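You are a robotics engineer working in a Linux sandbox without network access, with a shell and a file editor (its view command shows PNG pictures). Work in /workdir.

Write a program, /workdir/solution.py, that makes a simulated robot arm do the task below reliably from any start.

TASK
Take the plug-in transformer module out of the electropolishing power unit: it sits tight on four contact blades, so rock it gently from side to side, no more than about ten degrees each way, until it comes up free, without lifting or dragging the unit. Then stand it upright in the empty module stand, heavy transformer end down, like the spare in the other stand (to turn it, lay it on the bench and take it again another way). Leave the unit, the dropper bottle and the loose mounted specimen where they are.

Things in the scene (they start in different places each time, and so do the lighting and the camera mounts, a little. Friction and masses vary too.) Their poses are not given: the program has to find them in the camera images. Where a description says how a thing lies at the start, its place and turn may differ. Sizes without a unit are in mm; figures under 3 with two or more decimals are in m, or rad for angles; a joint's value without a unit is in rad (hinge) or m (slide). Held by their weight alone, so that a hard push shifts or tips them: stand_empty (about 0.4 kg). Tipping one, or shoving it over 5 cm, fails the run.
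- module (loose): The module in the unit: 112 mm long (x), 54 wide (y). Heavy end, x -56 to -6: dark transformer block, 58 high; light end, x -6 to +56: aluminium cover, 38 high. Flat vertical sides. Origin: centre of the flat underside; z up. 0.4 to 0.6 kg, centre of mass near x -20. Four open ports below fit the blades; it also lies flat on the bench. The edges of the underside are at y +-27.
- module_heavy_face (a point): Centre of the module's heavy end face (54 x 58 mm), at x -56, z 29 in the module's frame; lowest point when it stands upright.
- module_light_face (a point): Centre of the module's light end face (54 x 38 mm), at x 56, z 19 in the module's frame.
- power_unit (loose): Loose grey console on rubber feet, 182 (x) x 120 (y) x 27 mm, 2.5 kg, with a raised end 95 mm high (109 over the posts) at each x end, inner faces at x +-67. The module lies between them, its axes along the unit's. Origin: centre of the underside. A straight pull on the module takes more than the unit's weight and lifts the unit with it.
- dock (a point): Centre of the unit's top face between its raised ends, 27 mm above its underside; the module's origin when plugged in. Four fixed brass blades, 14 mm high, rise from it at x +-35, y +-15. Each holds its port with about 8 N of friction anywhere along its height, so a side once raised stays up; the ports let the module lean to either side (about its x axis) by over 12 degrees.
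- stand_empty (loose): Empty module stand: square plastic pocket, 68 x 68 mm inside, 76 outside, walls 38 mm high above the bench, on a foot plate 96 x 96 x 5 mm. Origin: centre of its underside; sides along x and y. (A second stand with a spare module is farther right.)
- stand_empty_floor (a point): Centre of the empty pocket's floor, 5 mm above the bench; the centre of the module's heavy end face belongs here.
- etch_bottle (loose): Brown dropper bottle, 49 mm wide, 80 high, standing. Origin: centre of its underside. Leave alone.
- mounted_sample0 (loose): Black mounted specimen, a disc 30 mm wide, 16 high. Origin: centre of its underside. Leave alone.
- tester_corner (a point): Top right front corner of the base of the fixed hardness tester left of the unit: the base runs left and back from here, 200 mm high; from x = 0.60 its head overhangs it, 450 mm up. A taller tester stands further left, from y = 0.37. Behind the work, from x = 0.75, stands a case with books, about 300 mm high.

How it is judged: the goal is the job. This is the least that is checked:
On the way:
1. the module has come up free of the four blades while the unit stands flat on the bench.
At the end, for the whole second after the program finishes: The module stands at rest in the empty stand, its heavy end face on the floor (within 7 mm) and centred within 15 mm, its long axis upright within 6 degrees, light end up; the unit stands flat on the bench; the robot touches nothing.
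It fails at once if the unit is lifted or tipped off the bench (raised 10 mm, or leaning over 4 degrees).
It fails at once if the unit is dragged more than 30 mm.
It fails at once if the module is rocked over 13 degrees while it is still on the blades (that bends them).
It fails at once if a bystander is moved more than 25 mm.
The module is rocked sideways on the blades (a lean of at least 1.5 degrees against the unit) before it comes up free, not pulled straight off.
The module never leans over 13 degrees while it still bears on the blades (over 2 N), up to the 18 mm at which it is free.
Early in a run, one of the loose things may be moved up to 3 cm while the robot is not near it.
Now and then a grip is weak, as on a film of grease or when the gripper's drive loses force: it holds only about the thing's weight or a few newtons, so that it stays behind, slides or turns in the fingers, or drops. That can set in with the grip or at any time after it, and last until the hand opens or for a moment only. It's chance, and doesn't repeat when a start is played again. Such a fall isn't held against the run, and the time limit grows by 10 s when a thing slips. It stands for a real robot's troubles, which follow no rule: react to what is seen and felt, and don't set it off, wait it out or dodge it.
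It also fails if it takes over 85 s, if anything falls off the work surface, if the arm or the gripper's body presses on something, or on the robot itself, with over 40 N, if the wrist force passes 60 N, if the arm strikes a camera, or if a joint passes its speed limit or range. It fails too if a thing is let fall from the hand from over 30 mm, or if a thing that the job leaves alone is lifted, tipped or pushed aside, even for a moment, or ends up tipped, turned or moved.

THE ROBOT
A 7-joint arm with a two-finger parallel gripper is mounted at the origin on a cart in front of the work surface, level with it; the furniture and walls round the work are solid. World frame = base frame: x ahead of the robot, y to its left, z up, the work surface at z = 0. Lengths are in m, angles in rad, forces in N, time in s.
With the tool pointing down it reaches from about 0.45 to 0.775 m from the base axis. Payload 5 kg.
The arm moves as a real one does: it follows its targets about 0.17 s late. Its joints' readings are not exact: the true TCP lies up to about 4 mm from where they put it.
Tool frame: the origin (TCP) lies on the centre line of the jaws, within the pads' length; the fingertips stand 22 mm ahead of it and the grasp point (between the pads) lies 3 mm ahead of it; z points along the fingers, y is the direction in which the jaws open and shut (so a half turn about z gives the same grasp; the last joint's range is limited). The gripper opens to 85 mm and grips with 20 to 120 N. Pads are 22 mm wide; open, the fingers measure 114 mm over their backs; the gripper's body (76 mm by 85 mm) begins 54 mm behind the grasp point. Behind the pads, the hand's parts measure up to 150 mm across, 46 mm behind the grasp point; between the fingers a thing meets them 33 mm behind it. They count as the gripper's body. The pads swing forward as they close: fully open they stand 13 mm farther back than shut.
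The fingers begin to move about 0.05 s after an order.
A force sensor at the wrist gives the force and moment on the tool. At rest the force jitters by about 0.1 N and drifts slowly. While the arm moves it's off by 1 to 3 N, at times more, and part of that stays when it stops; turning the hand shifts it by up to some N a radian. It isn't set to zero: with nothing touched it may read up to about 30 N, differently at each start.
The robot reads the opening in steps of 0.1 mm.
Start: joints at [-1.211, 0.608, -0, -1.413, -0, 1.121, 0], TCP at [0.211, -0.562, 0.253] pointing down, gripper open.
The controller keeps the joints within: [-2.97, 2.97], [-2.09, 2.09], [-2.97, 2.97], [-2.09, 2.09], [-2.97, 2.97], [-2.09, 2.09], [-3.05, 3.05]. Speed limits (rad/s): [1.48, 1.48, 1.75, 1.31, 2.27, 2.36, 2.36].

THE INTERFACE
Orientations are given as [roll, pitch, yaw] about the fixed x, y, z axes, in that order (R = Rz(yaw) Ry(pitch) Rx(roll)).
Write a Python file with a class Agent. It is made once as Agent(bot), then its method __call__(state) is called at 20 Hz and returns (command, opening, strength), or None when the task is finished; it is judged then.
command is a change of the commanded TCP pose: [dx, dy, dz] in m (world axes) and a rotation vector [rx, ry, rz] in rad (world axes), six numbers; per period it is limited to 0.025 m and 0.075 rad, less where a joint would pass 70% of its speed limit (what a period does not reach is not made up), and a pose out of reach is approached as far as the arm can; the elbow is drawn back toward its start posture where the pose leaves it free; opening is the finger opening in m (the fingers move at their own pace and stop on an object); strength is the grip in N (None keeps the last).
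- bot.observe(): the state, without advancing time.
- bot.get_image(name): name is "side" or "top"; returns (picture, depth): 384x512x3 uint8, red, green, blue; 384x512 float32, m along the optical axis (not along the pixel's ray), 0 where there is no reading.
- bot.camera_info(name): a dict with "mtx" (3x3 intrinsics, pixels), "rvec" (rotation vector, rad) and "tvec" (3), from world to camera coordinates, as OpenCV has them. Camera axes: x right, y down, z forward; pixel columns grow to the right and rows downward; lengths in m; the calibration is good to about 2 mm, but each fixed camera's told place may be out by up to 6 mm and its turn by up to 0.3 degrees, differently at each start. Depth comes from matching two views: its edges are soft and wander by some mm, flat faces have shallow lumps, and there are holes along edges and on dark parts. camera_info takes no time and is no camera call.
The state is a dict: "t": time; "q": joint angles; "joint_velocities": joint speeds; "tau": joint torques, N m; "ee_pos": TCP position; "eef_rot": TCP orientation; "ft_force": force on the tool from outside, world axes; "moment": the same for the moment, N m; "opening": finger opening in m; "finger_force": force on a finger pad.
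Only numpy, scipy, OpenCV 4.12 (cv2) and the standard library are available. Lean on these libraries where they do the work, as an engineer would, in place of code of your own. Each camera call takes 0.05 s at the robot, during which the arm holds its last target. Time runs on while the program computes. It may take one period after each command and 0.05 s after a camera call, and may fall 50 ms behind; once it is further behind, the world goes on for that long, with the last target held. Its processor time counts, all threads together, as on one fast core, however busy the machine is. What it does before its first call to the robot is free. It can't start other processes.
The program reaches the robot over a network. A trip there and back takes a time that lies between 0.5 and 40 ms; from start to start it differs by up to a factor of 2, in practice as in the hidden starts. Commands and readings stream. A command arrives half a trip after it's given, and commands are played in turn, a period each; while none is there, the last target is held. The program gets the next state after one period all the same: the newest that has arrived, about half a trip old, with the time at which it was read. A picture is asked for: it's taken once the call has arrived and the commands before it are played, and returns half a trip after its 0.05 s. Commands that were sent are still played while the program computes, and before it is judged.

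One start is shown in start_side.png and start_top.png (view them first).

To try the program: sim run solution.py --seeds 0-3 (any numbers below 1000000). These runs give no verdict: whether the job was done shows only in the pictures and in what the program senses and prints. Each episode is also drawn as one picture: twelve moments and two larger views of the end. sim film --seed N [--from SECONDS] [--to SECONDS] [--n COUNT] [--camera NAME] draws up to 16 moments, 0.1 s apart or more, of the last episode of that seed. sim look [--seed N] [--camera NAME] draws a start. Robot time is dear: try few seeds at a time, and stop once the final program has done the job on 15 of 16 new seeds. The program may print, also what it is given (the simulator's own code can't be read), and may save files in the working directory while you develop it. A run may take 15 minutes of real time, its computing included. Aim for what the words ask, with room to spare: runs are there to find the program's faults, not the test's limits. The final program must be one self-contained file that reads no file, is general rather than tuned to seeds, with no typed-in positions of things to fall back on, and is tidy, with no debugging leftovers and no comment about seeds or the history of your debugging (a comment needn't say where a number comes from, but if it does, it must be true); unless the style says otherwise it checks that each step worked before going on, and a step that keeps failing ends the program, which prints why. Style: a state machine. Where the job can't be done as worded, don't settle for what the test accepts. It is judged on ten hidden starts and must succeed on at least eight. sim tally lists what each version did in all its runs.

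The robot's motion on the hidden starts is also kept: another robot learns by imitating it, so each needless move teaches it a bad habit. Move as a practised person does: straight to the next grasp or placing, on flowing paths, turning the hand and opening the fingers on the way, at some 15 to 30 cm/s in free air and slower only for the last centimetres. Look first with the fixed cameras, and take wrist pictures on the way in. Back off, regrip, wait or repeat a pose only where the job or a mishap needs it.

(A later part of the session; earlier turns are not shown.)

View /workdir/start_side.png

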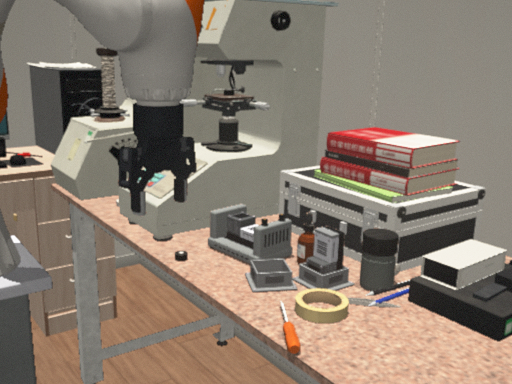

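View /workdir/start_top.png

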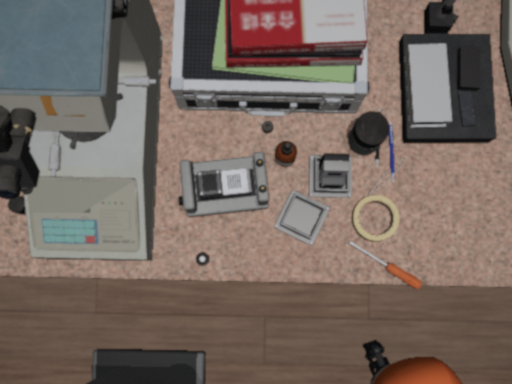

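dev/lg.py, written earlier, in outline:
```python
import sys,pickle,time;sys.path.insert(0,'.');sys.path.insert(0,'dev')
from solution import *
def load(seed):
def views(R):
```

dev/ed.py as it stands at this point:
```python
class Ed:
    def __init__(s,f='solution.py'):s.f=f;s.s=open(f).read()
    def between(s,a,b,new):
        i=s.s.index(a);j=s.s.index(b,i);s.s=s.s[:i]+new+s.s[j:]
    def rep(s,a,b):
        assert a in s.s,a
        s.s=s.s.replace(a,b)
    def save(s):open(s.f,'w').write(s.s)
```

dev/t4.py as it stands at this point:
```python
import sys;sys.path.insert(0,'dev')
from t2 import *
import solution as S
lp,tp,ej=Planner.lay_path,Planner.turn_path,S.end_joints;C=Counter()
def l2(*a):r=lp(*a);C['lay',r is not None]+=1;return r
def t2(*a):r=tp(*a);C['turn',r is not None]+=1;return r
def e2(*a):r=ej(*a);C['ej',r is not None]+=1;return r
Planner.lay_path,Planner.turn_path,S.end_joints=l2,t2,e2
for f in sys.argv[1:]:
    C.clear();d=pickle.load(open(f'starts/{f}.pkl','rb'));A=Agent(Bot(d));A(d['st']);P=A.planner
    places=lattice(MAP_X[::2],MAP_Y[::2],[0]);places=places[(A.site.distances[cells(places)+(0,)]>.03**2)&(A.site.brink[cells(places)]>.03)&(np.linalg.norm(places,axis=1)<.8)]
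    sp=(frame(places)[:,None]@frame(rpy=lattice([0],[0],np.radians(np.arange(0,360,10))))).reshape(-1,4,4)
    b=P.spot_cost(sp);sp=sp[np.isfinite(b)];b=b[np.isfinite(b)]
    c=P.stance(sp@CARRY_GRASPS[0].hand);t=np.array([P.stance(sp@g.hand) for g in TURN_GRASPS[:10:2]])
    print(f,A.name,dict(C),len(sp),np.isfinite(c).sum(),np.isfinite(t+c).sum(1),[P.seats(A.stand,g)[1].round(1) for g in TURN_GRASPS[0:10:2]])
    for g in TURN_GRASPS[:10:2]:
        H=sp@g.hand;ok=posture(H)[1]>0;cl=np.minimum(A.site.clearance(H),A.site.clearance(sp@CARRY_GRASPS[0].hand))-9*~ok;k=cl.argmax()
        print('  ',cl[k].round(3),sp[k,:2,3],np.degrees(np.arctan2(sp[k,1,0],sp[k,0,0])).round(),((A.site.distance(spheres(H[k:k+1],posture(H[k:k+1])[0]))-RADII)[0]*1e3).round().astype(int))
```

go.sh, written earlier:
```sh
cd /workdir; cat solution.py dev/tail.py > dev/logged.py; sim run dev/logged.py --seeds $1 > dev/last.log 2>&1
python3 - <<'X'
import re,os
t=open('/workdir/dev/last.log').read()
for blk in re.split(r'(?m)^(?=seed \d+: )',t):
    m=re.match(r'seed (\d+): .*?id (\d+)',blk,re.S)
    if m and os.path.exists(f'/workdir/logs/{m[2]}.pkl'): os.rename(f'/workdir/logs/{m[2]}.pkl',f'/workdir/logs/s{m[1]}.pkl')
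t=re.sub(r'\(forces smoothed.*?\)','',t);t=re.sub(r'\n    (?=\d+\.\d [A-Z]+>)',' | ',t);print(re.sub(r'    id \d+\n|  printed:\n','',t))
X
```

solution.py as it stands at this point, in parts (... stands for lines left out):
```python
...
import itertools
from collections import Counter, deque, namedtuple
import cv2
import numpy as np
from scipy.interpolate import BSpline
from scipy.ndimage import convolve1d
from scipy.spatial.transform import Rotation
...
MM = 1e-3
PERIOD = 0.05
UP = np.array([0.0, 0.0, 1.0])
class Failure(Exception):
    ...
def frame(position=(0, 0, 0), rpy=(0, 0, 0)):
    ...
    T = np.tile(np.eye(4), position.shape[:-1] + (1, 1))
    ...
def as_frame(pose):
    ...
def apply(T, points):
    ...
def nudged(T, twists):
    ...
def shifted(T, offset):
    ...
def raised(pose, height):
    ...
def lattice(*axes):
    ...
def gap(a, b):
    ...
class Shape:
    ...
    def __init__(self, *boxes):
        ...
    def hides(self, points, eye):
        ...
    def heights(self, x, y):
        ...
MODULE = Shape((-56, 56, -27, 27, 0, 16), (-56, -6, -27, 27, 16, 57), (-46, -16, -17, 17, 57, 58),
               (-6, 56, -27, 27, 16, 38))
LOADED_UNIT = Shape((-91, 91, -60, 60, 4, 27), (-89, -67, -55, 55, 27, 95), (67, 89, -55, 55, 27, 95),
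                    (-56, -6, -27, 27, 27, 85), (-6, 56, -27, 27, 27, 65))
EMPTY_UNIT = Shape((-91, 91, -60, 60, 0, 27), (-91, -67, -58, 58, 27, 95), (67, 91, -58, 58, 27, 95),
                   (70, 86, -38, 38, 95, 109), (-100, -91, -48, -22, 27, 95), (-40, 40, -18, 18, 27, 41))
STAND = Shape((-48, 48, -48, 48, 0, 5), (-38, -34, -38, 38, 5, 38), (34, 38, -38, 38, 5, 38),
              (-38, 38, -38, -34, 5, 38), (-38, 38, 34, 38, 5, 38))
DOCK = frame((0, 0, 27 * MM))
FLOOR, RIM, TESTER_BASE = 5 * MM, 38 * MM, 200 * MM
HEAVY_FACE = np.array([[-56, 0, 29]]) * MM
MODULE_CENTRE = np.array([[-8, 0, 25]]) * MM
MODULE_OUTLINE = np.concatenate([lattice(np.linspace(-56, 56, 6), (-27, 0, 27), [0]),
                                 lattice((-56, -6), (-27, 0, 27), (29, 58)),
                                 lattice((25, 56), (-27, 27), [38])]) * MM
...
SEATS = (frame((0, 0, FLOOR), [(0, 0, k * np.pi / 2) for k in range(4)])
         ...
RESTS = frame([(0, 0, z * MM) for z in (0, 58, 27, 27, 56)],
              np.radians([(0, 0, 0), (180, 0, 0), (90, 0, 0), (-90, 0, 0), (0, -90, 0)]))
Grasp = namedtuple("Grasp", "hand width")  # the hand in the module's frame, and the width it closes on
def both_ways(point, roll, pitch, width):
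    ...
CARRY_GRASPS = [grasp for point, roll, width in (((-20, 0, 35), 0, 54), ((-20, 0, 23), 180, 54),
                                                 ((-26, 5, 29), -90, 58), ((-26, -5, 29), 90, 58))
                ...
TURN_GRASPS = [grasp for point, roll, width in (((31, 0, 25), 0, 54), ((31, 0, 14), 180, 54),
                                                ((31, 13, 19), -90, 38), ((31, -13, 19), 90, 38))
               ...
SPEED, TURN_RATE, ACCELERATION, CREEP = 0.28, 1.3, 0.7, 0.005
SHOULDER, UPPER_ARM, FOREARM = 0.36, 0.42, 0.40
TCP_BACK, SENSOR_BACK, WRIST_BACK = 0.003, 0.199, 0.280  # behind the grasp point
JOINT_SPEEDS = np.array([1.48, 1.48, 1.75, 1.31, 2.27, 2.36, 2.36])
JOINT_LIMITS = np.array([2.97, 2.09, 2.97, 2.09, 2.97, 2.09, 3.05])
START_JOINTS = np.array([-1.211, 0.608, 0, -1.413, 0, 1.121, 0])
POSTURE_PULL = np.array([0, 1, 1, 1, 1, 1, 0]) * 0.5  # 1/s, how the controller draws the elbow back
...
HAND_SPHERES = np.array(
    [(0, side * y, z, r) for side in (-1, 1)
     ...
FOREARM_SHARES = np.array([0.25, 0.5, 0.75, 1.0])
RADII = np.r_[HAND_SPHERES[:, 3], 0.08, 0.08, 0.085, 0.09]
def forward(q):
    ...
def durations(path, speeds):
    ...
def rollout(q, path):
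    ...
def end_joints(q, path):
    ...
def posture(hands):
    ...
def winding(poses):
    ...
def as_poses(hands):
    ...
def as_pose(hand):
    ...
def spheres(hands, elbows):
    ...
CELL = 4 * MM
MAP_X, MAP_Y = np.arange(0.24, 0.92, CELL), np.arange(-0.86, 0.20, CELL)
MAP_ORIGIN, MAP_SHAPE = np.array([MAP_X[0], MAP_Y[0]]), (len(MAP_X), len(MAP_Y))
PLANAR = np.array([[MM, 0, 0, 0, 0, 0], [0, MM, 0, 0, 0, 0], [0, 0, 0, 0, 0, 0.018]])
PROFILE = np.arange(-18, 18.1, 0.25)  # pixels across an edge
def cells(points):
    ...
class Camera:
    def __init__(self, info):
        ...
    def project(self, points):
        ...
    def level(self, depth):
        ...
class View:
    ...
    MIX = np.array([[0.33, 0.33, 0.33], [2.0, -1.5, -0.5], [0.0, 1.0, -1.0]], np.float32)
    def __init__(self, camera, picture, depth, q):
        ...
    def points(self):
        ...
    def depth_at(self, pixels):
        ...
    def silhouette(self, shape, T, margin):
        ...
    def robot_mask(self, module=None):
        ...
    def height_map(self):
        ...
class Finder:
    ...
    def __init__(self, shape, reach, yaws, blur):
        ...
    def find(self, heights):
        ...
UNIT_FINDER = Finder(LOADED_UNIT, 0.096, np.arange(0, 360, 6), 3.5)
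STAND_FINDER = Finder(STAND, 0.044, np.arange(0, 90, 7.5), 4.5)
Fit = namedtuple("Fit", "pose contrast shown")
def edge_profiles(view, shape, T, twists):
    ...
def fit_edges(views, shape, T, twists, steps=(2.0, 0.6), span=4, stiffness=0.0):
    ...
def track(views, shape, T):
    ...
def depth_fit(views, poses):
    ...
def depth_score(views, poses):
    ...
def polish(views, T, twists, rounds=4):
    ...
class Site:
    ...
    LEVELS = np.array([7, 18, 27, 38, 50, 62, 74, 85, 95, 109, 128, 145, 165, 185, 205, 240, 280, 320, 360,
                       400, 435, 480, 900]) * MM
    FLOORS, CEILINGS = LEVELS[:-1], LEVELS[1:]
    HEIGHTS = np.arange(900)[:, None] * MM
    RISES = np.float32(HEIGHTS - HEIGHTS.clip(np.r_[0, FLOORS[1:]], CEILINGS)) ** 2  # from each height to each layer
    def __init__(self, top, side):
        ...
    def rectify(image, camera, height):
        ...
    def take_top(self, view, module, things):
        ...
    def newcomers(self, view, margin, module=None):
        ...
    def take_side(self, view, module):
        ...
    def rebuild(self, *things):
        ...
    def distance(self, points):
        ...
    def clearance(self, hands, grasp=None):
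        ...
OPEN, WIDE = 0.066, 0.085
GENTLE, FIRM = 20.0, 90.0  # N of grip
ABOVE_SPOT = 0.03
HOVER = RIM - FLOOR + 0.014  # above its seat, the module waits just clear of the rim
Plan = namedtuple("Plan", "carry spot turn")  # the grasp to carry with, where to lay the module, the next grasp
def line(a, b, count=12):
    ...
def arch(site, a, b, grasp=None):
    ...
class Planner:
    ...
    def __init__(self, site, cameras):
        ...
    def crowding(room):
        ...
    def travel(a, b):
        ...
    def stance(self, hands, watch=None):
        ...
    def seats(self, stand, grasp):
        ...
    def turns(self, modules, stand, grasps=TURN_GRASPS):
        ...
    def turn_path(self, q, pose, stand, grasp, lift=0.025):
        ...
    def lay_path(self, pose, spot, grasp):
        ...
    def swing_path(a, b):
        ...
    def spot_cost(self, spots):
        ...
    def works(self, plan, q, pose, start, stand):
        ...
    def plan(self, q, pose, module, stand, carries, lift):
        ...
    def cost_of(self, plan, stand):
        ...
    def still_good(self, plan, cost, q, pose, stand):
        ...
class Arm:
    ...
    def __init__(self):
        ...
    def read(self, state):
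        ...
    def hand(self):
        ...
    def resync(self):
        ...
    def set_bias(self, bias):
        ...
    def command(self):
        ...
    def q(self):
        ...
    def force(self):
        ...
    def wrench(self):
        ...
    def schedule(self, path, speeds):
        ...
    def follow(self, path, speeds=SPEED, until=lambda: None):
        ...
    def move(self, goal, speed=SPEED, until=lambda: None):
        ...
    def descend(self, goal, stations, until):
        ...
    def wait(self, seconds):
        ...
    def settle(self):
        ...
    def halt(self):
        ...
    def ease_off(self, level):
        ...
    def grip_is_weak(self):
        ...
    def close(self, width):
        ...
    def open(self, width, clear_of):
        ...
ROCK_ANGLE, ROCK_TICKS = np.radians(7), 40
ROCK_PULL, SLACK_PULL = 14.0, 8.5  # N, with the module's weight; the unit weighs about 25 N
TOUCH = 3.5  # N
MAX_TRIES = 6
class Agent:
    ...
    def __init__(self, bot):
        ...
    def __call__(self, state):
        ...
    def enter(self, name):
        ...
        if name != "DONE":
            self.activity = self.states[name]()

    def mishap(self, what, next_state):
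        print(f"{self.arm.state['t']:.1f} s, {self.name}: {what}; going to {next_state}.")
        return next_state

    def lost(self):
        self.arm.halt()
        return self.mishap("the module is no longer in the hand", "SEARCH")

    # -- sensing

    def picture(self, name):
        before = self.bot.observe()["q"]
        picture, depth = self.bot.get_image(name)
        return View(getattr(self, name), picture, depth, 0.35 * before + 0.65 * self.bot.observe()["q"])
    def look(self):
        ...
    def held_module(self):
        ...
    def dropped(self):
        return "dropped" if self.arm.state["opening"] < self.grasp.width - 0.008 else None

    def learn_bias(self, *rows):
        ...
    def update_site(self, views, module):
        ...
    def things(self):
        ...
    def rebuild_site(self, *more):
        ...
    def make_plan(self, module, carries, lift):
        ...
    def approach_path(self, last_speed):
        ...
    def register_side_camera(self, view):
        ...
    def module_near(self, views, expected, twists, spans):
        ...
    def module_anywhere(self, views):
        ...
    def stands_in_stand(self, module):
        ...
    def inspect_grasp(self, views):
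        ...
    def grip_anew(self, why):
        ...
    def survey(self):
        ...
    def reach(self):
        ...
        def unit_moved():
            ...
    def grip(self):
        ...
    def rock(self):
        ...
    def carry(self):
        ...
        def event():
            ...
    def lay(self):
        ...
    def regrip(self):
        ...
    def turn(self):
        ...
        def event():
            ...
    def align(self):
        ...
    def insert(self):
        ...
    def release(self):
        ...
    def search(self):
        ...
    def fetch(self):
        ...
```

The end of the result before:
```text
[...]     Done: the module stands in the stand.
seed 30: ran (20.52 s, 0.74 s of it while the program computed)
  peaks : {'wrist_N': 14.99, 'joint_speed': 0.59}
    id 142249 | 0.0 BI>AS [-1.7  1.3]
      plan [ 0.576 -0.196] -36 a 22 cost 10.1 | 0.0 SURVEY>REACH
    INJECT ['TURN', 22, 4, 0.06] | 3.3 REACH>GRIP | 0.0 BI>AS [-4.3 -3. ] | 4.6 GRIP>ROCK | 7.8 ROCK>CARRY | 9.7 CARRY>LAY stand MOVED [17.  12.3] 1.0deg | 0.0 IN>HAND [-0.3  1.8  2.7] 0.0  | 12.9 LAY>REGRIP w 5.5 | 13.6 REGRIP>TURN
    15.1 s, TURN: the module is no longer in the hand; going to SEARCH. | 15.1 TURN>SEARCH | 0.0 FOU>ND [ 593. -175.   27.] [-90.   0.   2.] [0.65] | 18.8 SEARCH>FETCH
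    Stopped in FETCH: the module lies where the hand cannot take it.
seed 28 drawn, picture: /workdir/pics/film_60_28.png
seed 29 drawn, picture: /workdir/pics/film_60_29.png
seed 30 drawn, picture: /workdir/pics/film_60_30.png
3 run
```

```bash
cd /workdir && python3 dev/lg.py 28 8.7 9.8; OMP_NUM_THREADS=1 python3 dev/t3.py 30; cp pics/a.png pics/b.png; sim film --seed 28 --from 8.8 --to 9.75 --n 8
```

View /workdir/pics/film_60_30.png

View /workdir/pics/film_60_28.png

```text
8.70 CARRY  [ 490.6 -437.1  165. ] [  0.    0.  -77.8] [24.8 33.8 -0.3] F [-0.2 -0.5 -4.6] [0.08 0.09 0.  ] 0 52.9 98/90 cpu0
8.75 CARRY  [ 485.4 -444.2  165. ] [  0.    0.  -74.4] [24.8 33.8 -0.3] F [-0.2 -0.6 -3.5] [ 0.08  0.08 -0.01] 0 52.9 98/90 cpu0
8.80 CARRY  [ 480.2 -451.3  165. ] [  0.   0. -71.] [24.7 33.7 -0.3] F [-0.2  0.9 -4. ] [0.06 0.07 0.  ] 0 52.9 98/90 cpu0
8.85 CARRY  [ 475.  -458.4  165. ] [  0.    0.  -67.5] [24.7 33.7 -0.2] F [-0.3  0.3 -4.6] [ 0.05  0.05 -0.01] 0 52.9 98/90 cpu0
8.90 CARRY  [ 469.8 -465.5  164.8] [  0.    0.  -64.1] [24.7 33.6 -0. ] F [-0.1  0.3 -3.5] [0.05 0.04 0.  ] 0 52.9 98/90 cpu0
8.95 CARRY  [ 464.6 -472.6  163.5] [  0.    0.  -60.7] [24.6 33.6  1.3] F [-0.6  0.2 -3.8] [ 0.02  0.03 -0.01] 0 52.9 98/90 cpu0
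9.00 CARRY  [ 459.6 -479.5  159.7] [  0.    0.  -57.4] [24.4 33.3  5. ] F [ 0.5  0.3 -3.8] [0.02 0.03 0.01] 0 52.9 98/90 cpu0
9.05 CARRY  [ 455.1 -485.6  152.4] [  0.    0.  -54.4] [23.8 32.3 12.3] F [-0.3 -0.  -4.2] [ 0.04  0.   -0.01] 0 52.9 98/90 cpu0
9.10 CARRY  [ 451.5 -490.5  141.8] [  0.   0. -52.] [22.2 30.1 22.5] F [ 0.5  0.3 -2.5] [0.01 0.01 0.  ] 0 52.9 98/90 cpu0
9.15 CARRY  [ 449.  -493.9  129.1] [  0.    0.  -50.4] [19.6 26.4 33.6] F [ 0.5  0.2 -1.4] [-0.02  0.    0.01] 0 52.9 98/90 cpu0
9.20 CARRY  [ 447.4 -496.1  116.1] [  0.    0.  -49.3] [16.2 21.7 43.3] F [-0.3 -0.4 -1.4] [-0.03  0.    0.01] 0 52.9 98/90 cpu0
9.25 CARRY  [ 446.5 -497.4  103.8] [  0.    0.  -48.7] [12.7 16.8 49.7] F [-0.4 -1.4 -2.5] [-0.06  0.02  0.02] 0 52.9 98/90 cpu0
9.30 CARRY  [ 445.9 -498.1   93. ] [  0.    0.  -48.4] [ 9.3 12.1 52.3] F [-0.  -0.8 -1.3] [-0.07  0.03  0.01] 0 52.9 98/90 cpu0
9.35 CARRY  [ 445.7 -498.5   83.8] [  0.    0.  -48.2] [ 6.5  8.3 51.2] F [ 0.  -1.   1.1] [-0.07 -0.03  0.01] 0 55.4 0/90 cpu1
9.40 CARRY  [ 445.5 -498.7   76.4] [  0.    0.  -48.1] [ 4.4  5.4 47.5] F [-0.9 -1.   1. ] [-0.08 -0.04  0.02] 0 59.7 0/90 cpu0
9.45 CARRY  [ 445.4 -498.8   70.8] [  0.   0. -48.] [ 2.9  3.4 41.8] F [-0.5 -1.4  0.1] [-0.06 -0.06  0.02] 0 60.0 0/90 cpu0
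9.50 CARRY  [ 445.4 -498.8   67.2] [  0.   0. -48.] [ 1.8  2.1 34.7] F [-0.2 -0.9 -1.2] [-0.04 -0.06  0.02] 0 60.0 0/90 cpu0
9.55 CARRY  [ 445.4 -498.9   65.5] [  0.   0. -48.] [ 1.2  1.3 26.7] F [-10.8 -13.    4. ] [-2.72  1.62  0.1 ] 0 57.6 6/90 cpu0
9.60 CARRY  [ 445.4 -498.9   65. ] [  0.   0. -48.] [ 0.6  0.7 18.9] F [-0.5 -0.8 -1.6] [-0.04 -0.07  0.02] 0 50.5 0/90 cpu0
9.65 SEARCH [ 445.7 -498.4   77.4] [  0.    0.  -48.3] [0. 0. 0.] F [ 5.3 -3.2  1.5] [-0.39 -0.85  0.09] 70 43.1 2/90 cpu0
9.70 SEARCH [ 445.7 -498.4   77.4] [  0.    0.  -48.3] [-0.2 -0.3 -4.7] F [-14.2  -1.2  69.1] [-2.1   3.81 -0.21] 70 35.7 37/90 cpu0
30 0.12 (array([ 593., -175.,   27.]), array([-90.,   0.,   2.]), array([0.64]))
   the module lies where the hand cannot take it
[ 0.  0. -0. -0. -1. -1.  1.  1.] [-86.   -86.   -66.   -66.   -80.   -80.   -20.83 -20.83] [ 0.33  0.33 -0.08 -0.08 -0.48 -0.48  0.49  0.49]
[[ 567. -186.   29.   54.]
 [ 567. -186.   45.   56.]
 [ 567. -193.   59.   54.]
 [ 567. -201.   71.   55.]
 [ 567. -204.   94.   70.]
 [ 567. -205.  117.   75.]
 [ 567. -171.   82.   37.]
 [ 565. -108.   29.  -12.]
 [ 565. -108.   45.  -12.]
 [ 565. -101.   59.  -13.]
 [ 564.  -93.   71.  -13.]
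 [ 564.  -90.   94.  -12.]
 [ 564.  -89.  117.  -12.]
 [ 565. -123.   82.  -10.]
 [ 547. -171.  104.   40.]
 [ 545. -123.  104.   -9.]
 [ 587. -170.  104.   34.]
 [ 585. -122.  104.  -10.]
 [ 566. -147.  129.  -10.]
 [ 566. -147.  160.   -8.]
 [ 566. -147.  210.  -21.]
 [ 566. -147.  252.   -9.]
 [ 566. -147.  312.   17.]
 [ 504. -131.  389.   35.]
 [ 443. -115.  466.   43.]
 [ 381.  -99.  543.   67.]
 [ 319.  -83.  620.  100.]]
[inf inf inf inf inf inf inf inf inf inf inf inf inf inf inf inf inf inf inf inf inf inf inf inf inf inf inf inf inf inf inf inf inf inf inf inf inf inf inf inf]
picture: /workdir/pics/part_1_28.png
```

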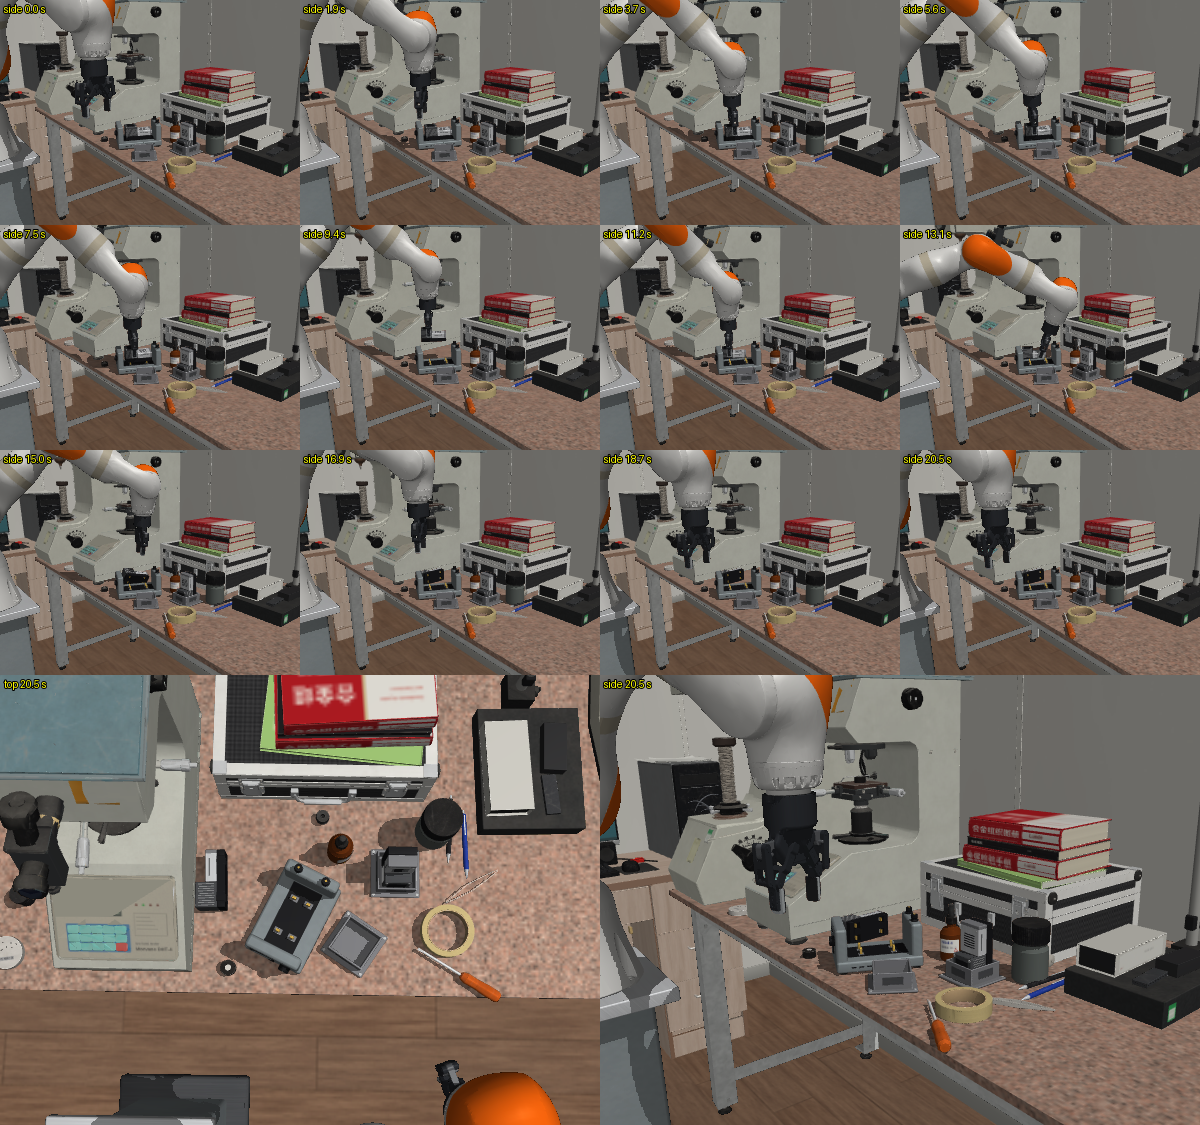

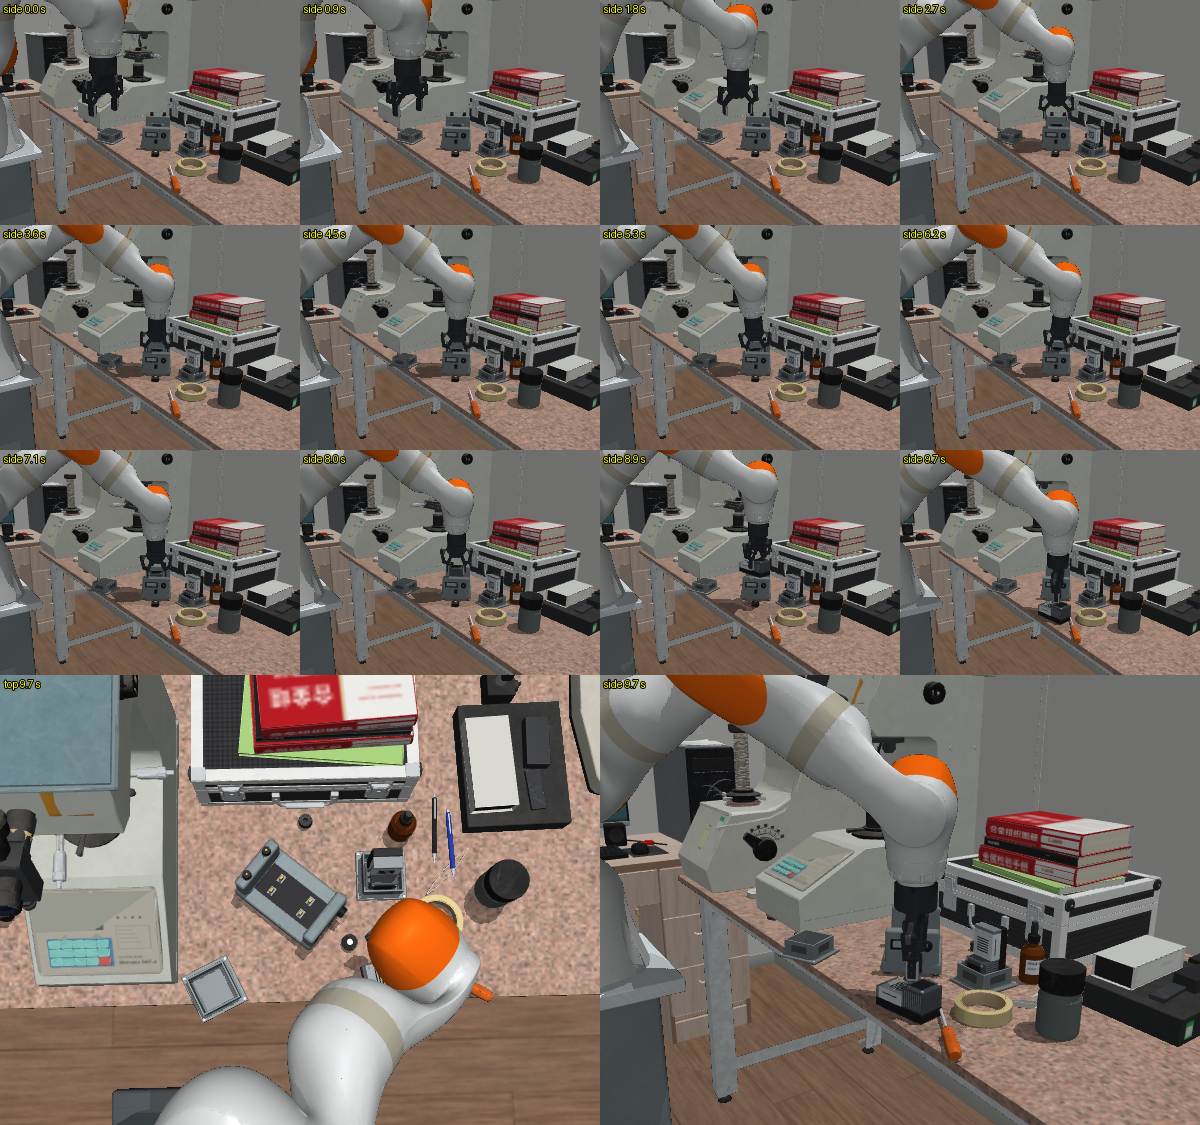

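```bash
cd /workdir && python3 - <<'X'
import sys;sys.path.insert(0,'dev');sys.path.insert(0,'.')
from lg import *
for s in range(1,16):
    S=[r for r in load(s) if r[0]=='st' and r[1] in('CARRY','TURN','ALIGN','INSERT','LAY') and r[5]==0]
    print(s,round(min(r[2]['finger_force'] for r in S),1),round(min(r[2]['opening'] for r in S)*1e3,1),end=' | ')
from ed import Ed
e=Ed()
e.rep("""        return "dropped" if self.arm.state["opening"] < self.grasp.width - 0.008 else None
""","""        state = self.arm.state
        allowed = 0.002 if state["finger_force"] < 1 else 0.008
        return "dropped" if state["opening"] < self.grasp.width - allowed else None
""")
e.rep("""    def lost(self):
        self.arm.halt()
""","""    def lost(self):
        \"\"\"Stop and rise a little, so that the empty jaws do not come down on the module.\"\"\"
        self.arm.halt()
        self.arm.pose = raised(self.arm.pose, 0.015)
""")
e.save()
X
echo; sim run solution.py --seeds 100-107
```

```text
1 87.5 52.5 | 2 94.3 52.8 | 3 95.0 53.0 | 4 7.3 34.6 | 5 93.0 52.8 | 6 92.9 52.8 | 7 93.2 52.9 | 8 93.2 53.0 | 9 94.5 52.7 | 10 91.7 52.9 | 11 94.5 52.7 | 12 91.8 52.8 | 13 91.9 52.8 | 14 93.6 52.8 | 15 94.5 52.8 | 
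seed 100: ran (24.08 s, 0.55 s of it while the program computed)
  peaks (forces smoothed over 0.04 s; joint_speed as a share of its limit): {'wrist_N': 27.47, 'joint_speed': 0.6}
  printed:
    Done: the module stands in the stand.
seed 101: ran (25.33 s, 0.47 s of it while the program computed)
  peaks (forces smoothed over 0.04 s; joint_speed as a share of its limit): {'wrist_N': 32.92, 'joint_speed': 0.58}
  printed:
    6.3 s, ROCK: the grip slipped on the module; going to GRIP.
    Done: the module stands in the stand.
seed 102: ran (22.59 s, 0.59 s of it while the program computed)
  peaks (forces smoothed over 0.04 s; joint_speed as a share of its limit): {'wrist_N': 31.31, 'joint_speed': 0.57}
  printed:
    Done: the module stands in the stand.
seed 103: ran (1.81 s, 0.36 s of it while the program computed)
  peaks (forces smoothed over 0.04 s; joint_speed as a share of its limit): {'wrist_N': 0.03, 'joint_speed': 0.0}
  printed:
    Stopped in REACH: no clear way to the module.
seed 104: ran (25.95 s, 0.72 s of it while the program computed)
  peaks (forces smoothed over 0.04 s; joint_speed as a share of its limit): {'wrist_N': 15.02, 'joint_speed': 0.59}
  printed:
    22.3 s, RELEASE: the module does not stand in the pocket; going to SEARCH.
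    Done: the module stands in the stand.
seed 105: ran (1.7 s, 0.26 s of it while the program computed)
  peaks (forces smoothed over 0.04 s; joint_speed as a share of its limit): {'wrist_N': 0.03, 'joint_speed': 0.0}
  printed:
    Stopped in REACH: no clear way to the module.
seed 106: ran (22.19 s, 0.54 s of it while the program computed)
  peaks (forces smoothed over 0.04 s; joint_speed as a share of its limit): {'wrist_N': 19.09, 'joint_speed': 0.58}
  printed:
    Done: the module stands in the stand.
seed 107: ran (26.49 s, 0.54 s of it while the program computed)
  peaks (forces smoothed over 0.04 s; joint_speed as a share of its limit): {'wrist_N': 17.78, 'joint_speed': 0.58}
  printed:
    19.4 s, INSERT: the module met the rim; going to INSERT.
    21.4 s, INSERT: the module met the rim; going to INSERT.
    Done: the module stands in the stand.
seed 100 drawn, picture: /workdir/pics/film_68_100.png
seed 101 drawn, picture: /workdir/pics/film_68_101.png
seed 102 drawn, picture: /workdir/pics/film_68_102.png
seed 104 drawn, picture: /workdir/pics/film_68_104.png
seed 106 drawn, picture: /workdir/pics/film_68_106.png
seed 107 drawn, picture: /workdir/pics/film_68_107.png
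8 run
```

```bash
cd /workdir && cp pics/film_68_104.png pics/k104.png && bash dev/go.sh 103-105,107
```

View /workdir/pics/k104.png

```text
seed 103: ran (1.77 s, 0.33 s of it while the program computed)
  peaks : {'wrist_N': 0.03, 'joint_speed': 0.0}
    id 151144 | 0.0 BI>AS [ 1.5 -1.1]
      plan [ 0.68  -0.236] -96 a 22 cost 8.0 | 0.0 SURVEY>REACH
    Stopped in REACH: no clear way to the module.
seed 104: ran (23.52 s, 0.53 s of it while the program computed)
  peaks : {'wrist_N': 15.11, 'joint_speed': 0.59}
    id 125451 | 0.0 BI>AS [-1.7  1.3]
      plan [ 0.504 -0.38 ] 180 a 60 cost 2.0 | 0.0 SURVEY>REACH | 3.6 REACH>GRIP | 0.0 BI>AS [-2.7 -0.3] | 5.1 GRIP>ROCK | 8.1 ROCK>CARRY | 10.1 CARRY>LAY stand MOVED [-21.2 -13.8] 0.0deg | 0.0 IN>HAND [-0.6  0.7  2. ] 0.0  | 14.0 LAY>REGRIP w 4.1 | 0.0 BI>AS [-4.6  1.2] | 14.7 REGRIP>TURN | 17.7 TURN>ALIGN | 0.0 IN>HAND [-1.3  3.4 -2. ] 0.0  | 17.9 ALIGN>INSERT shift [ 1.3 -3.4  2. ] rot [-0.  0.  0.] | 21.1 INSERT>RELEASE dz -1.0 F [-0.3  3.5 13.2] | 22.1 RELEASE>DONE
    Done: the module stands in the stand.
seed 105: ran (1.71 s, 0.27 s of it while the program computed)
  peaks : {'wrist_N': 0.03, 'joint_speed': 0.0}
    id 270402 | 0.0 BI>AS [-3.   2.2]
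      plan [ 0.424 -0.484] 156 a 40 cost 7.4 | 0.0 SURVEY>REACH
    Stopped in REACH: no clear way to the module.
seed 107: ran (24.95 s, 0.55 s of it while the program computed)
  peaks : {'wrist_N': 26.79, 'joint_speed': 0.58}
    id 42791 | 0.0 BI>AS [ 2.5 -1.9]
      plan [ 0.464 -0.348] -84 a 40 cost 1.5 | 0.0 SURVEY>REACH | 3.5 REACH>GRIP | 0.0 BI>AS [ 1.2 -3.2] | 5.0 GRIP>ROCK | 8.1 ROCK>CARRY | 10.0 CARRY>LAY stand MOVED [ -0.7 -16.7] 0.5deg | 0.0 IN>HAND [-2.1  1.1 -3.3] 0.0  | 14.1 LAY>REGRIP w 4.9 | 0.0 BI>AS [ 3.  -4.9] | 14.8 REGRIP>TURN stand MOVED [-9.6 -5.4] 0.0deg | 17.4 TURN>ALIGN | 0.0 IN>HAND [-2.6  1.5 -4.7] 0.0  | 17.5 ALIGN>INSERT shift [ 2.6 -1.5  4.7] rot [0. 0. 0.]
    19.8 s, INSERT: the module met the rim; going to INSERT. | 19.8 INSERT>INSERT dz 40.8 F [-0.2  0.4  0.3] | 22.6 INSERT>RELEASE dz 0.2 F [ 1.3  3.1 11.8] | 23.5 RELEASE>DONE
    Done: the module stands in the stand.
seed 104 drawn, picture: /workdir/pics/film_72_104.png
seed 107 drawn, picture: /workdir/pics/film_72_107.png
4 run
```

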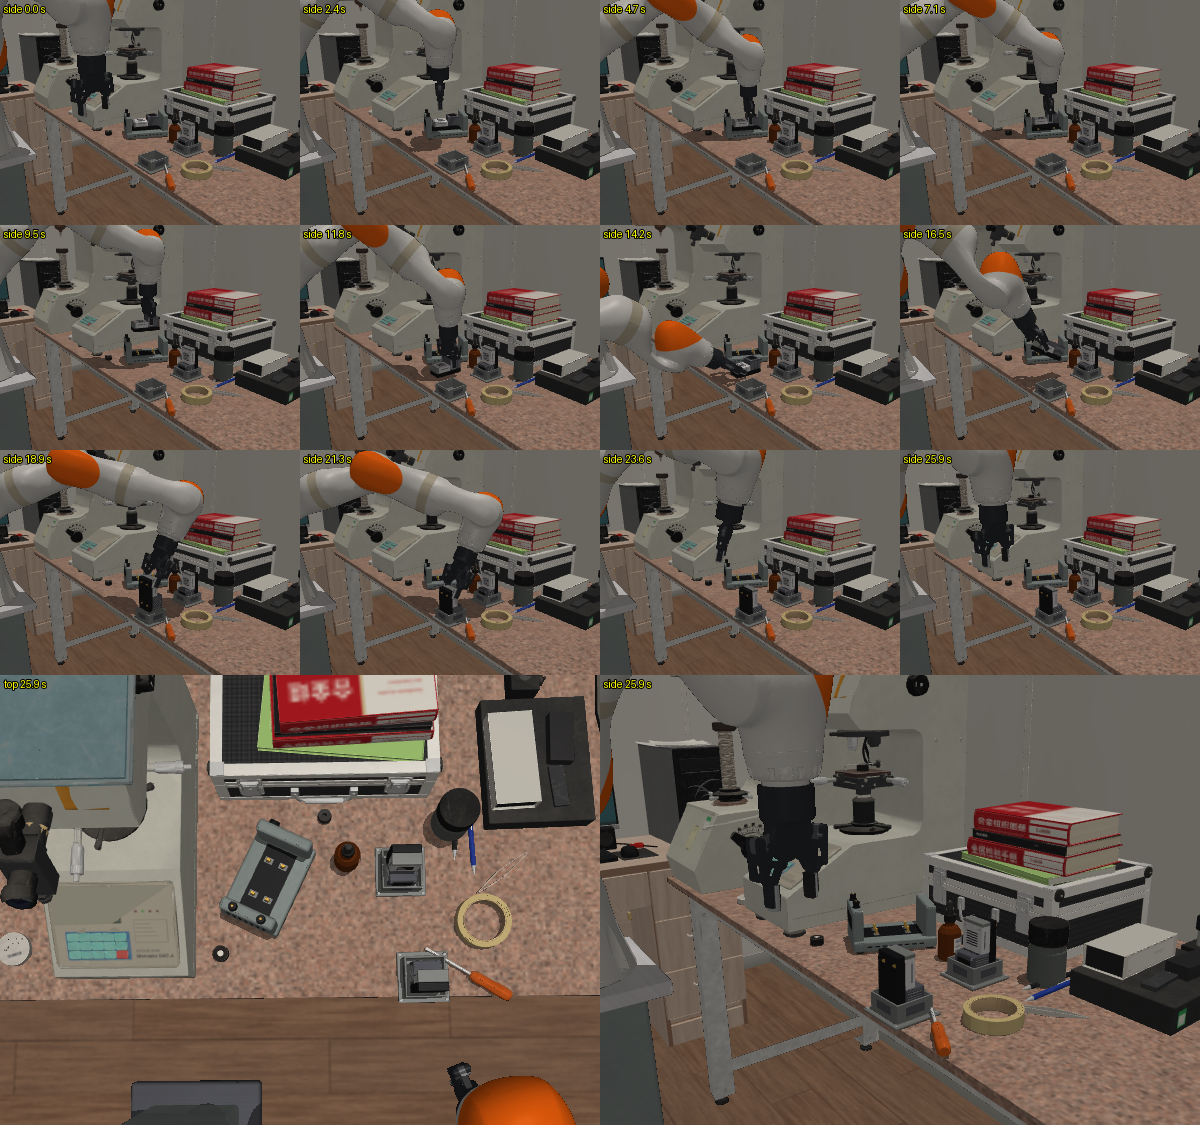

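```bash
cd /workdir && cat > dev/t4.py <<'X'
import sys;sys.path.insert(0,'.');sys.path.insert(0,'dev')
from lg import *
class Bot:
    def __init__(s,R):s.R=R;s.P=[r for r in R if r[0]=='pic'];s.i=0;s.st=s.P[0][3]
    def camera_info(s,n):return s.R[0][1 if n=='top' else 2]
    def get_image(s,n):
        r=s.P[s.i];assert r[1]==n;s.i+=1;s.st=r[3];return r[4]
    def observe(s):return s.st
for seed in sys.argv[1:]:
    R=load(seed);b=Bot(R);A=Agent(b);A(b.st)
    hand=A.module@A.grasp.hand;before=as_pose(hand@frame((0,0,.048)));a=A.arm.pose
    A.rebuild_site((MODULE,A.module));print(a,before)
    knots = np.r_[0, 0, np.linspace(0, 1, 5), 1, 1];b_=before
    for height in np.arange(min(a[2], b_[2]) + 0.02, 0.34, 0.02):
        A_, B = raised(a, max(height - a[2], 0)), raised(b_, max(height - b_[2], 0.02))
        path = BSpline(knots, [a, A_, 0.7 * A_ + 0.3 * B, 0.3 * A_ + 0.7 * B, B, b_], 2)(np.linspace(0, 1, 41))
        H=as_frame(path);room=A.site.clearance(H);k=room.argmin();c=spheres(H[k:k+1],posture(H[k:k+1])[0])[0];j=(A.site.distance(c)-RADII).argmin()
        print(round(height,2),posture(H)[1][[0,-1]],posture(H)[1].min().round(3),k,j,c[j],(room[::3]*1e3).round())
X
OMP_NUM_THREADS=1 python3 dev/t4.py 103 105; cat dev/al.py; python3 dev/al.py 107
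```

View /workdir/pics/a.png

```text
Stopped in REACH: no clear way to the module.
[ 0.21 -0.56  0.25  0.    0.   -1.21] [ 0.49 -0.31  0.11  0.    0.    0.94]
0.13 [0.63 0.47] 0.423 12 18 [ 0.27 -0.51  0.32] [ 11.   6. -10.  -5. -31. -13.  17.  72.  68.  49.  38.  30.  27.  15.]
0.15 [0.63 0.47] 0.43 12 18 [ 0.27 -0.51  0.33] [ 11.   6.  -9.  -4. -29. -13.  17.  71.  80.  65.  55.  46.  39.  19.]
0.17 [0.63 0.47] 0.439 12 18 [ 0.27 -0.51  0.33] [ 11.   6.  -8.  -4. -27. -13.  17.  71.  93.  80.  72.  62.  51.  23.]
0.19 [0.63 0.47] 0.449 12 18 [ 0.27 -0.51  0.33] [ 11.   6.  -8.  -4. -23. -13.  17.  71. 105.  95.  89.  78.  63.  26.]
0.21 [0.63 0.47] 0.459 12 18 [ 0.27 -0.51  0.34] [ 11.   6.  -8.  -4. -20. -13.  17.  71. 114. 110. 106.  95.  73.  30.]
0.23 [0.63 0.47] 0.467 10 17 [ 0.29 -0.53  0.32] [ 11.   6.  -8.  -4. -16. -13.  17.  71. 114. 125. 123. 112.  84.  34.]
0.25 [0.63 0.47] 0.467 10 17 [ 0.29 -0.53  0.32] [ 11.   6.  -8.  -3. -13. -13.  17.  71. 114. 140. 140. 128.  96.  38.]
0.27 [0.63 0.47] 0.467 14 6 [ 0.28 -0.51  0.32] [ 11.   8.  -5.  -3.   6. -12.  17.  72. 116. 158. 160. 147. 108.  41.]
0.29 [0.63 0.47] 0.467 15 0 [ 0.28 -0.52  0.29] [ 11.   9.  -4.  -3.  13. -12.  19.  72. 121. 161. 180. 165. 120.  45.]
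0.31 [0.63 0.47] 0.467 15 0 [ 0.28 -0.52  0.31] [ 11.   9.   5.  -3.  27. -12.  28.  77. 126. 167. 200. 178. 133.  49.]
0.33 [0.63 0.47] 0.467 15 0 [ 0.28 -0.52  0.33] [ 11.  12.  10.  -1.  28.  -5.  31.  83. 130. 175. 199. 178. 145.  53.]
Stopped in REACH: no clear way to the module.
[ 0.21 -0.56  0.25 -0.   -0.   -1.21] [ 0.63 -0.28  0.11  0.    0.   -0.97]
0.13 [0.62 0.76] 0.521 10 18 [ 0.27 -0.52  0.33] [  9.   3.  -9. -17. -16.  14.  64. 105. 104.  69.  49.  37.  26.  18.]
0.15 [0.62 0.76] 0.527 10 18 [ 0.27 -0.52  0.33] [  9.   3.  -9. -16. -16.  14.  64. 111. 113.  81.  65.  54.  38.  21.]
0.17 [0.62 0.76] 0.532 10 18 [ 0.27 -0.52  0.34] [  9.   3.  -9. -15. -15.  14.  64. 117. 119.  94.  82.  71.  50.  25.]
0.19 [0.62 0.76] 0.538 10 18 [ 0.27 -0.52  0.34] [  9.   4.  -9. -15. -12.  14.  64. 124. 126. 107.  99.  87.  63.  28.]
0.21 [0.62 0.76] 0.544 10 18 [ 0.27 -0.52  0.34] [  9.   4.  -9. -15. -10.  14.  64. 124. 134. 121. 114.  97.  75.  31.]
0.23 [0.62 0.76] 0.549 10 18 [ 0.27 -0.52  0.34] [  9.   4.  -9. -15.  -9.  14.  64. 124. 143. 135. 129.  99.  75.  35.]
0.25 [0.62 0.76] 0.555 9 13 [ 0.28 -0.52  0.3 ] [  9.   4.  -9. -15.  -9.  14.  64. 124. 152. 149. 129.  99.  77.  39.]
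0.27 [0.62 0.76] 0.576 9 13 [ 0.28 -0.52  0.32] [  9.   8.  -9. -15.  -6.  16.  65. 124. 167. 166. 131.  99.  77.  42.]
0.29 [0.62 0.76] 0.6 7 9 [ 0.28 -0.52  0.31] [  9.   9.  -8.   1.   5.  19.  66. 126. 182. 169. 131.  96.  77.  46.]
0.31 [0.62 0.76] 0.615 7 7 [ 0.28 -0.52  0.3 ] [  9.   9.   0.   6.   9.  23.  71. 129. 186. 169. 131.  98.  77.  50.]
0.33 [0.62 0.76] 0.615 7 7 [ 0.28 -0.52  0.32] [  9.  12.   2.   7.  10.  29.  79. 135. 190. 169. 131.  98.  77.  54.]
from lg import *
o=[]
for seed in sys.argv[1:]:
    R=load(seed);V=views(R);row=[]
    for i,v in enumerate(V):
        if v.state in('REGRIP','ALIGN') and v.name=='top':
            T=v.module if v.state=='REGRIP' else as_frame(v.pose)@np.linalg.inv(v.grasp.hand)
            nxt=V[i+2] if i+2<len(V) else v
            T2=nxt.module if v.state=='REGRIP' else as_frame(v.pose)@np.linalg.inv(nxt.grasp.hand)
            for w in V[i:i+2]: row.append(draw(w,[(MODULE,T,(0,0,255)),(MODULE,T2,(0,255,0))]+[(STAND,nxt.stand,(255,255,0))]*(v.state=='ALIGN'),T[:3,3]))
            print(seed,v.state,depth_fit(V[i:i+2],np.array([T,T2])),((T2-T)[:3,3]*1e3).round(1))
    row=row[:2]+row[-2:];o.append(np.hstack(row+[row[0]*0]*(4-len(row))))
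cv2.imwrite('pics/a.png',np.vstack(o))
107 REGRIP (array([0.66, 0.63]), array([0.02, 0.02])) [2.1 0.5 0. ]
107 ALIGN (array([0.51, 0.52]), array([0.04, 0.01])) [-2.6  1.5 -4.7]
```

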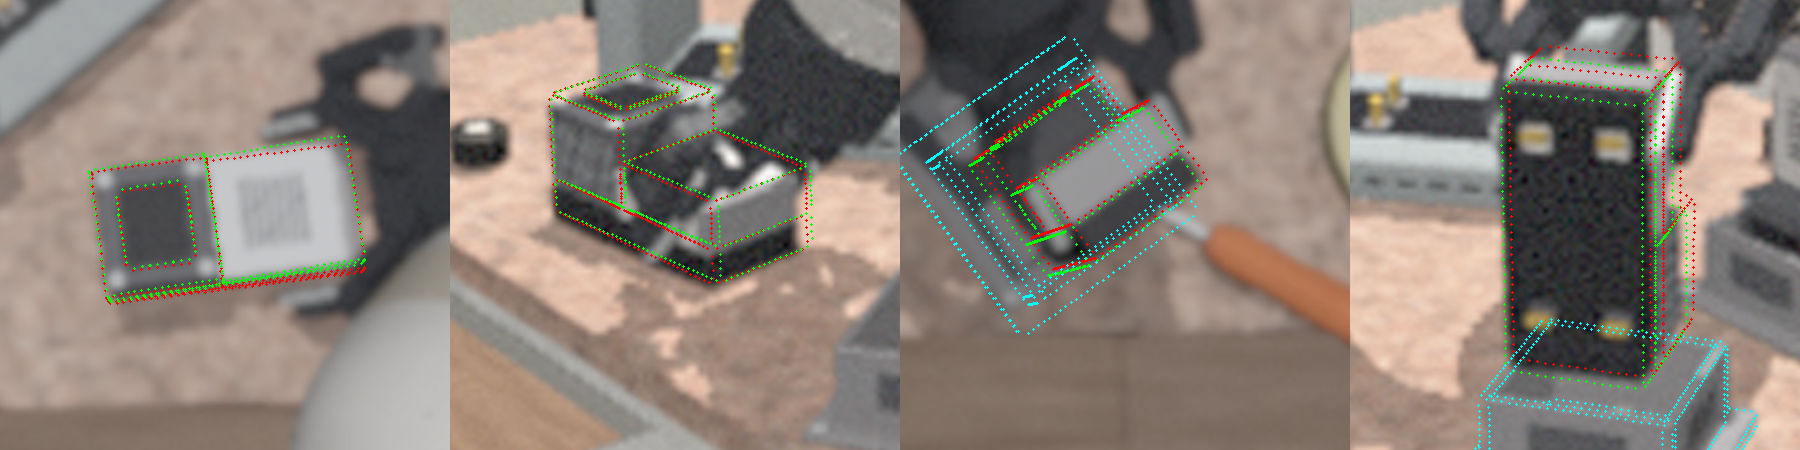

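```bash
cd /workdir && python3 - <<'X'
import sys;sys.path.insert(0,'.');sys.path.insert(0,'dev')
from lg import *
o=[]
for s in (103,105):
    v=views(load(s))[0];m=v.robot_mask();h=np.where(v.depth>0,v.points()[...,2],-1)
    c=cv2.applyColorMap((h*400).clip(0,255).astype('u1'),cv2.COLORMAP_TURBO);c[v.depth==0]=255;p=v.picture[...,::-1].copy()
    cs=cv2.findContours(m,cv2.RETR_LIST,cv2.CHAIN_APPROX_NONE)[0]
    for im in(c,p):cv2.drawContours(im,cs,-1,(255,0,255),1);o.append(cv2.resize(im[230:,260:],None,fx=2,fy=2,interpolation=0))
a=np.hstack(o)
V=views(load(107));o=[]
for i,v in enumerate(V):
    T=V[min(i+2,len(V)-1)].stand;im=draw(v,[(STAND,T,(255,255,0))],V[-1].stand[:3,3],4,42);cv2.putText(im,v.state+' '+v.name,(5,20),0,.7,(0,0,255),2);o.append(im)
print(len(o));o=(o+[o[0]*0]*12)[:12];b=np.vstack([np.hstack(o[:6]),np.hstack(o[6:])])
cv2.imwrite('pics/a.png',np.vstack([a,b]))
X
```

View /workdir/pics/a.png

```text
13
```

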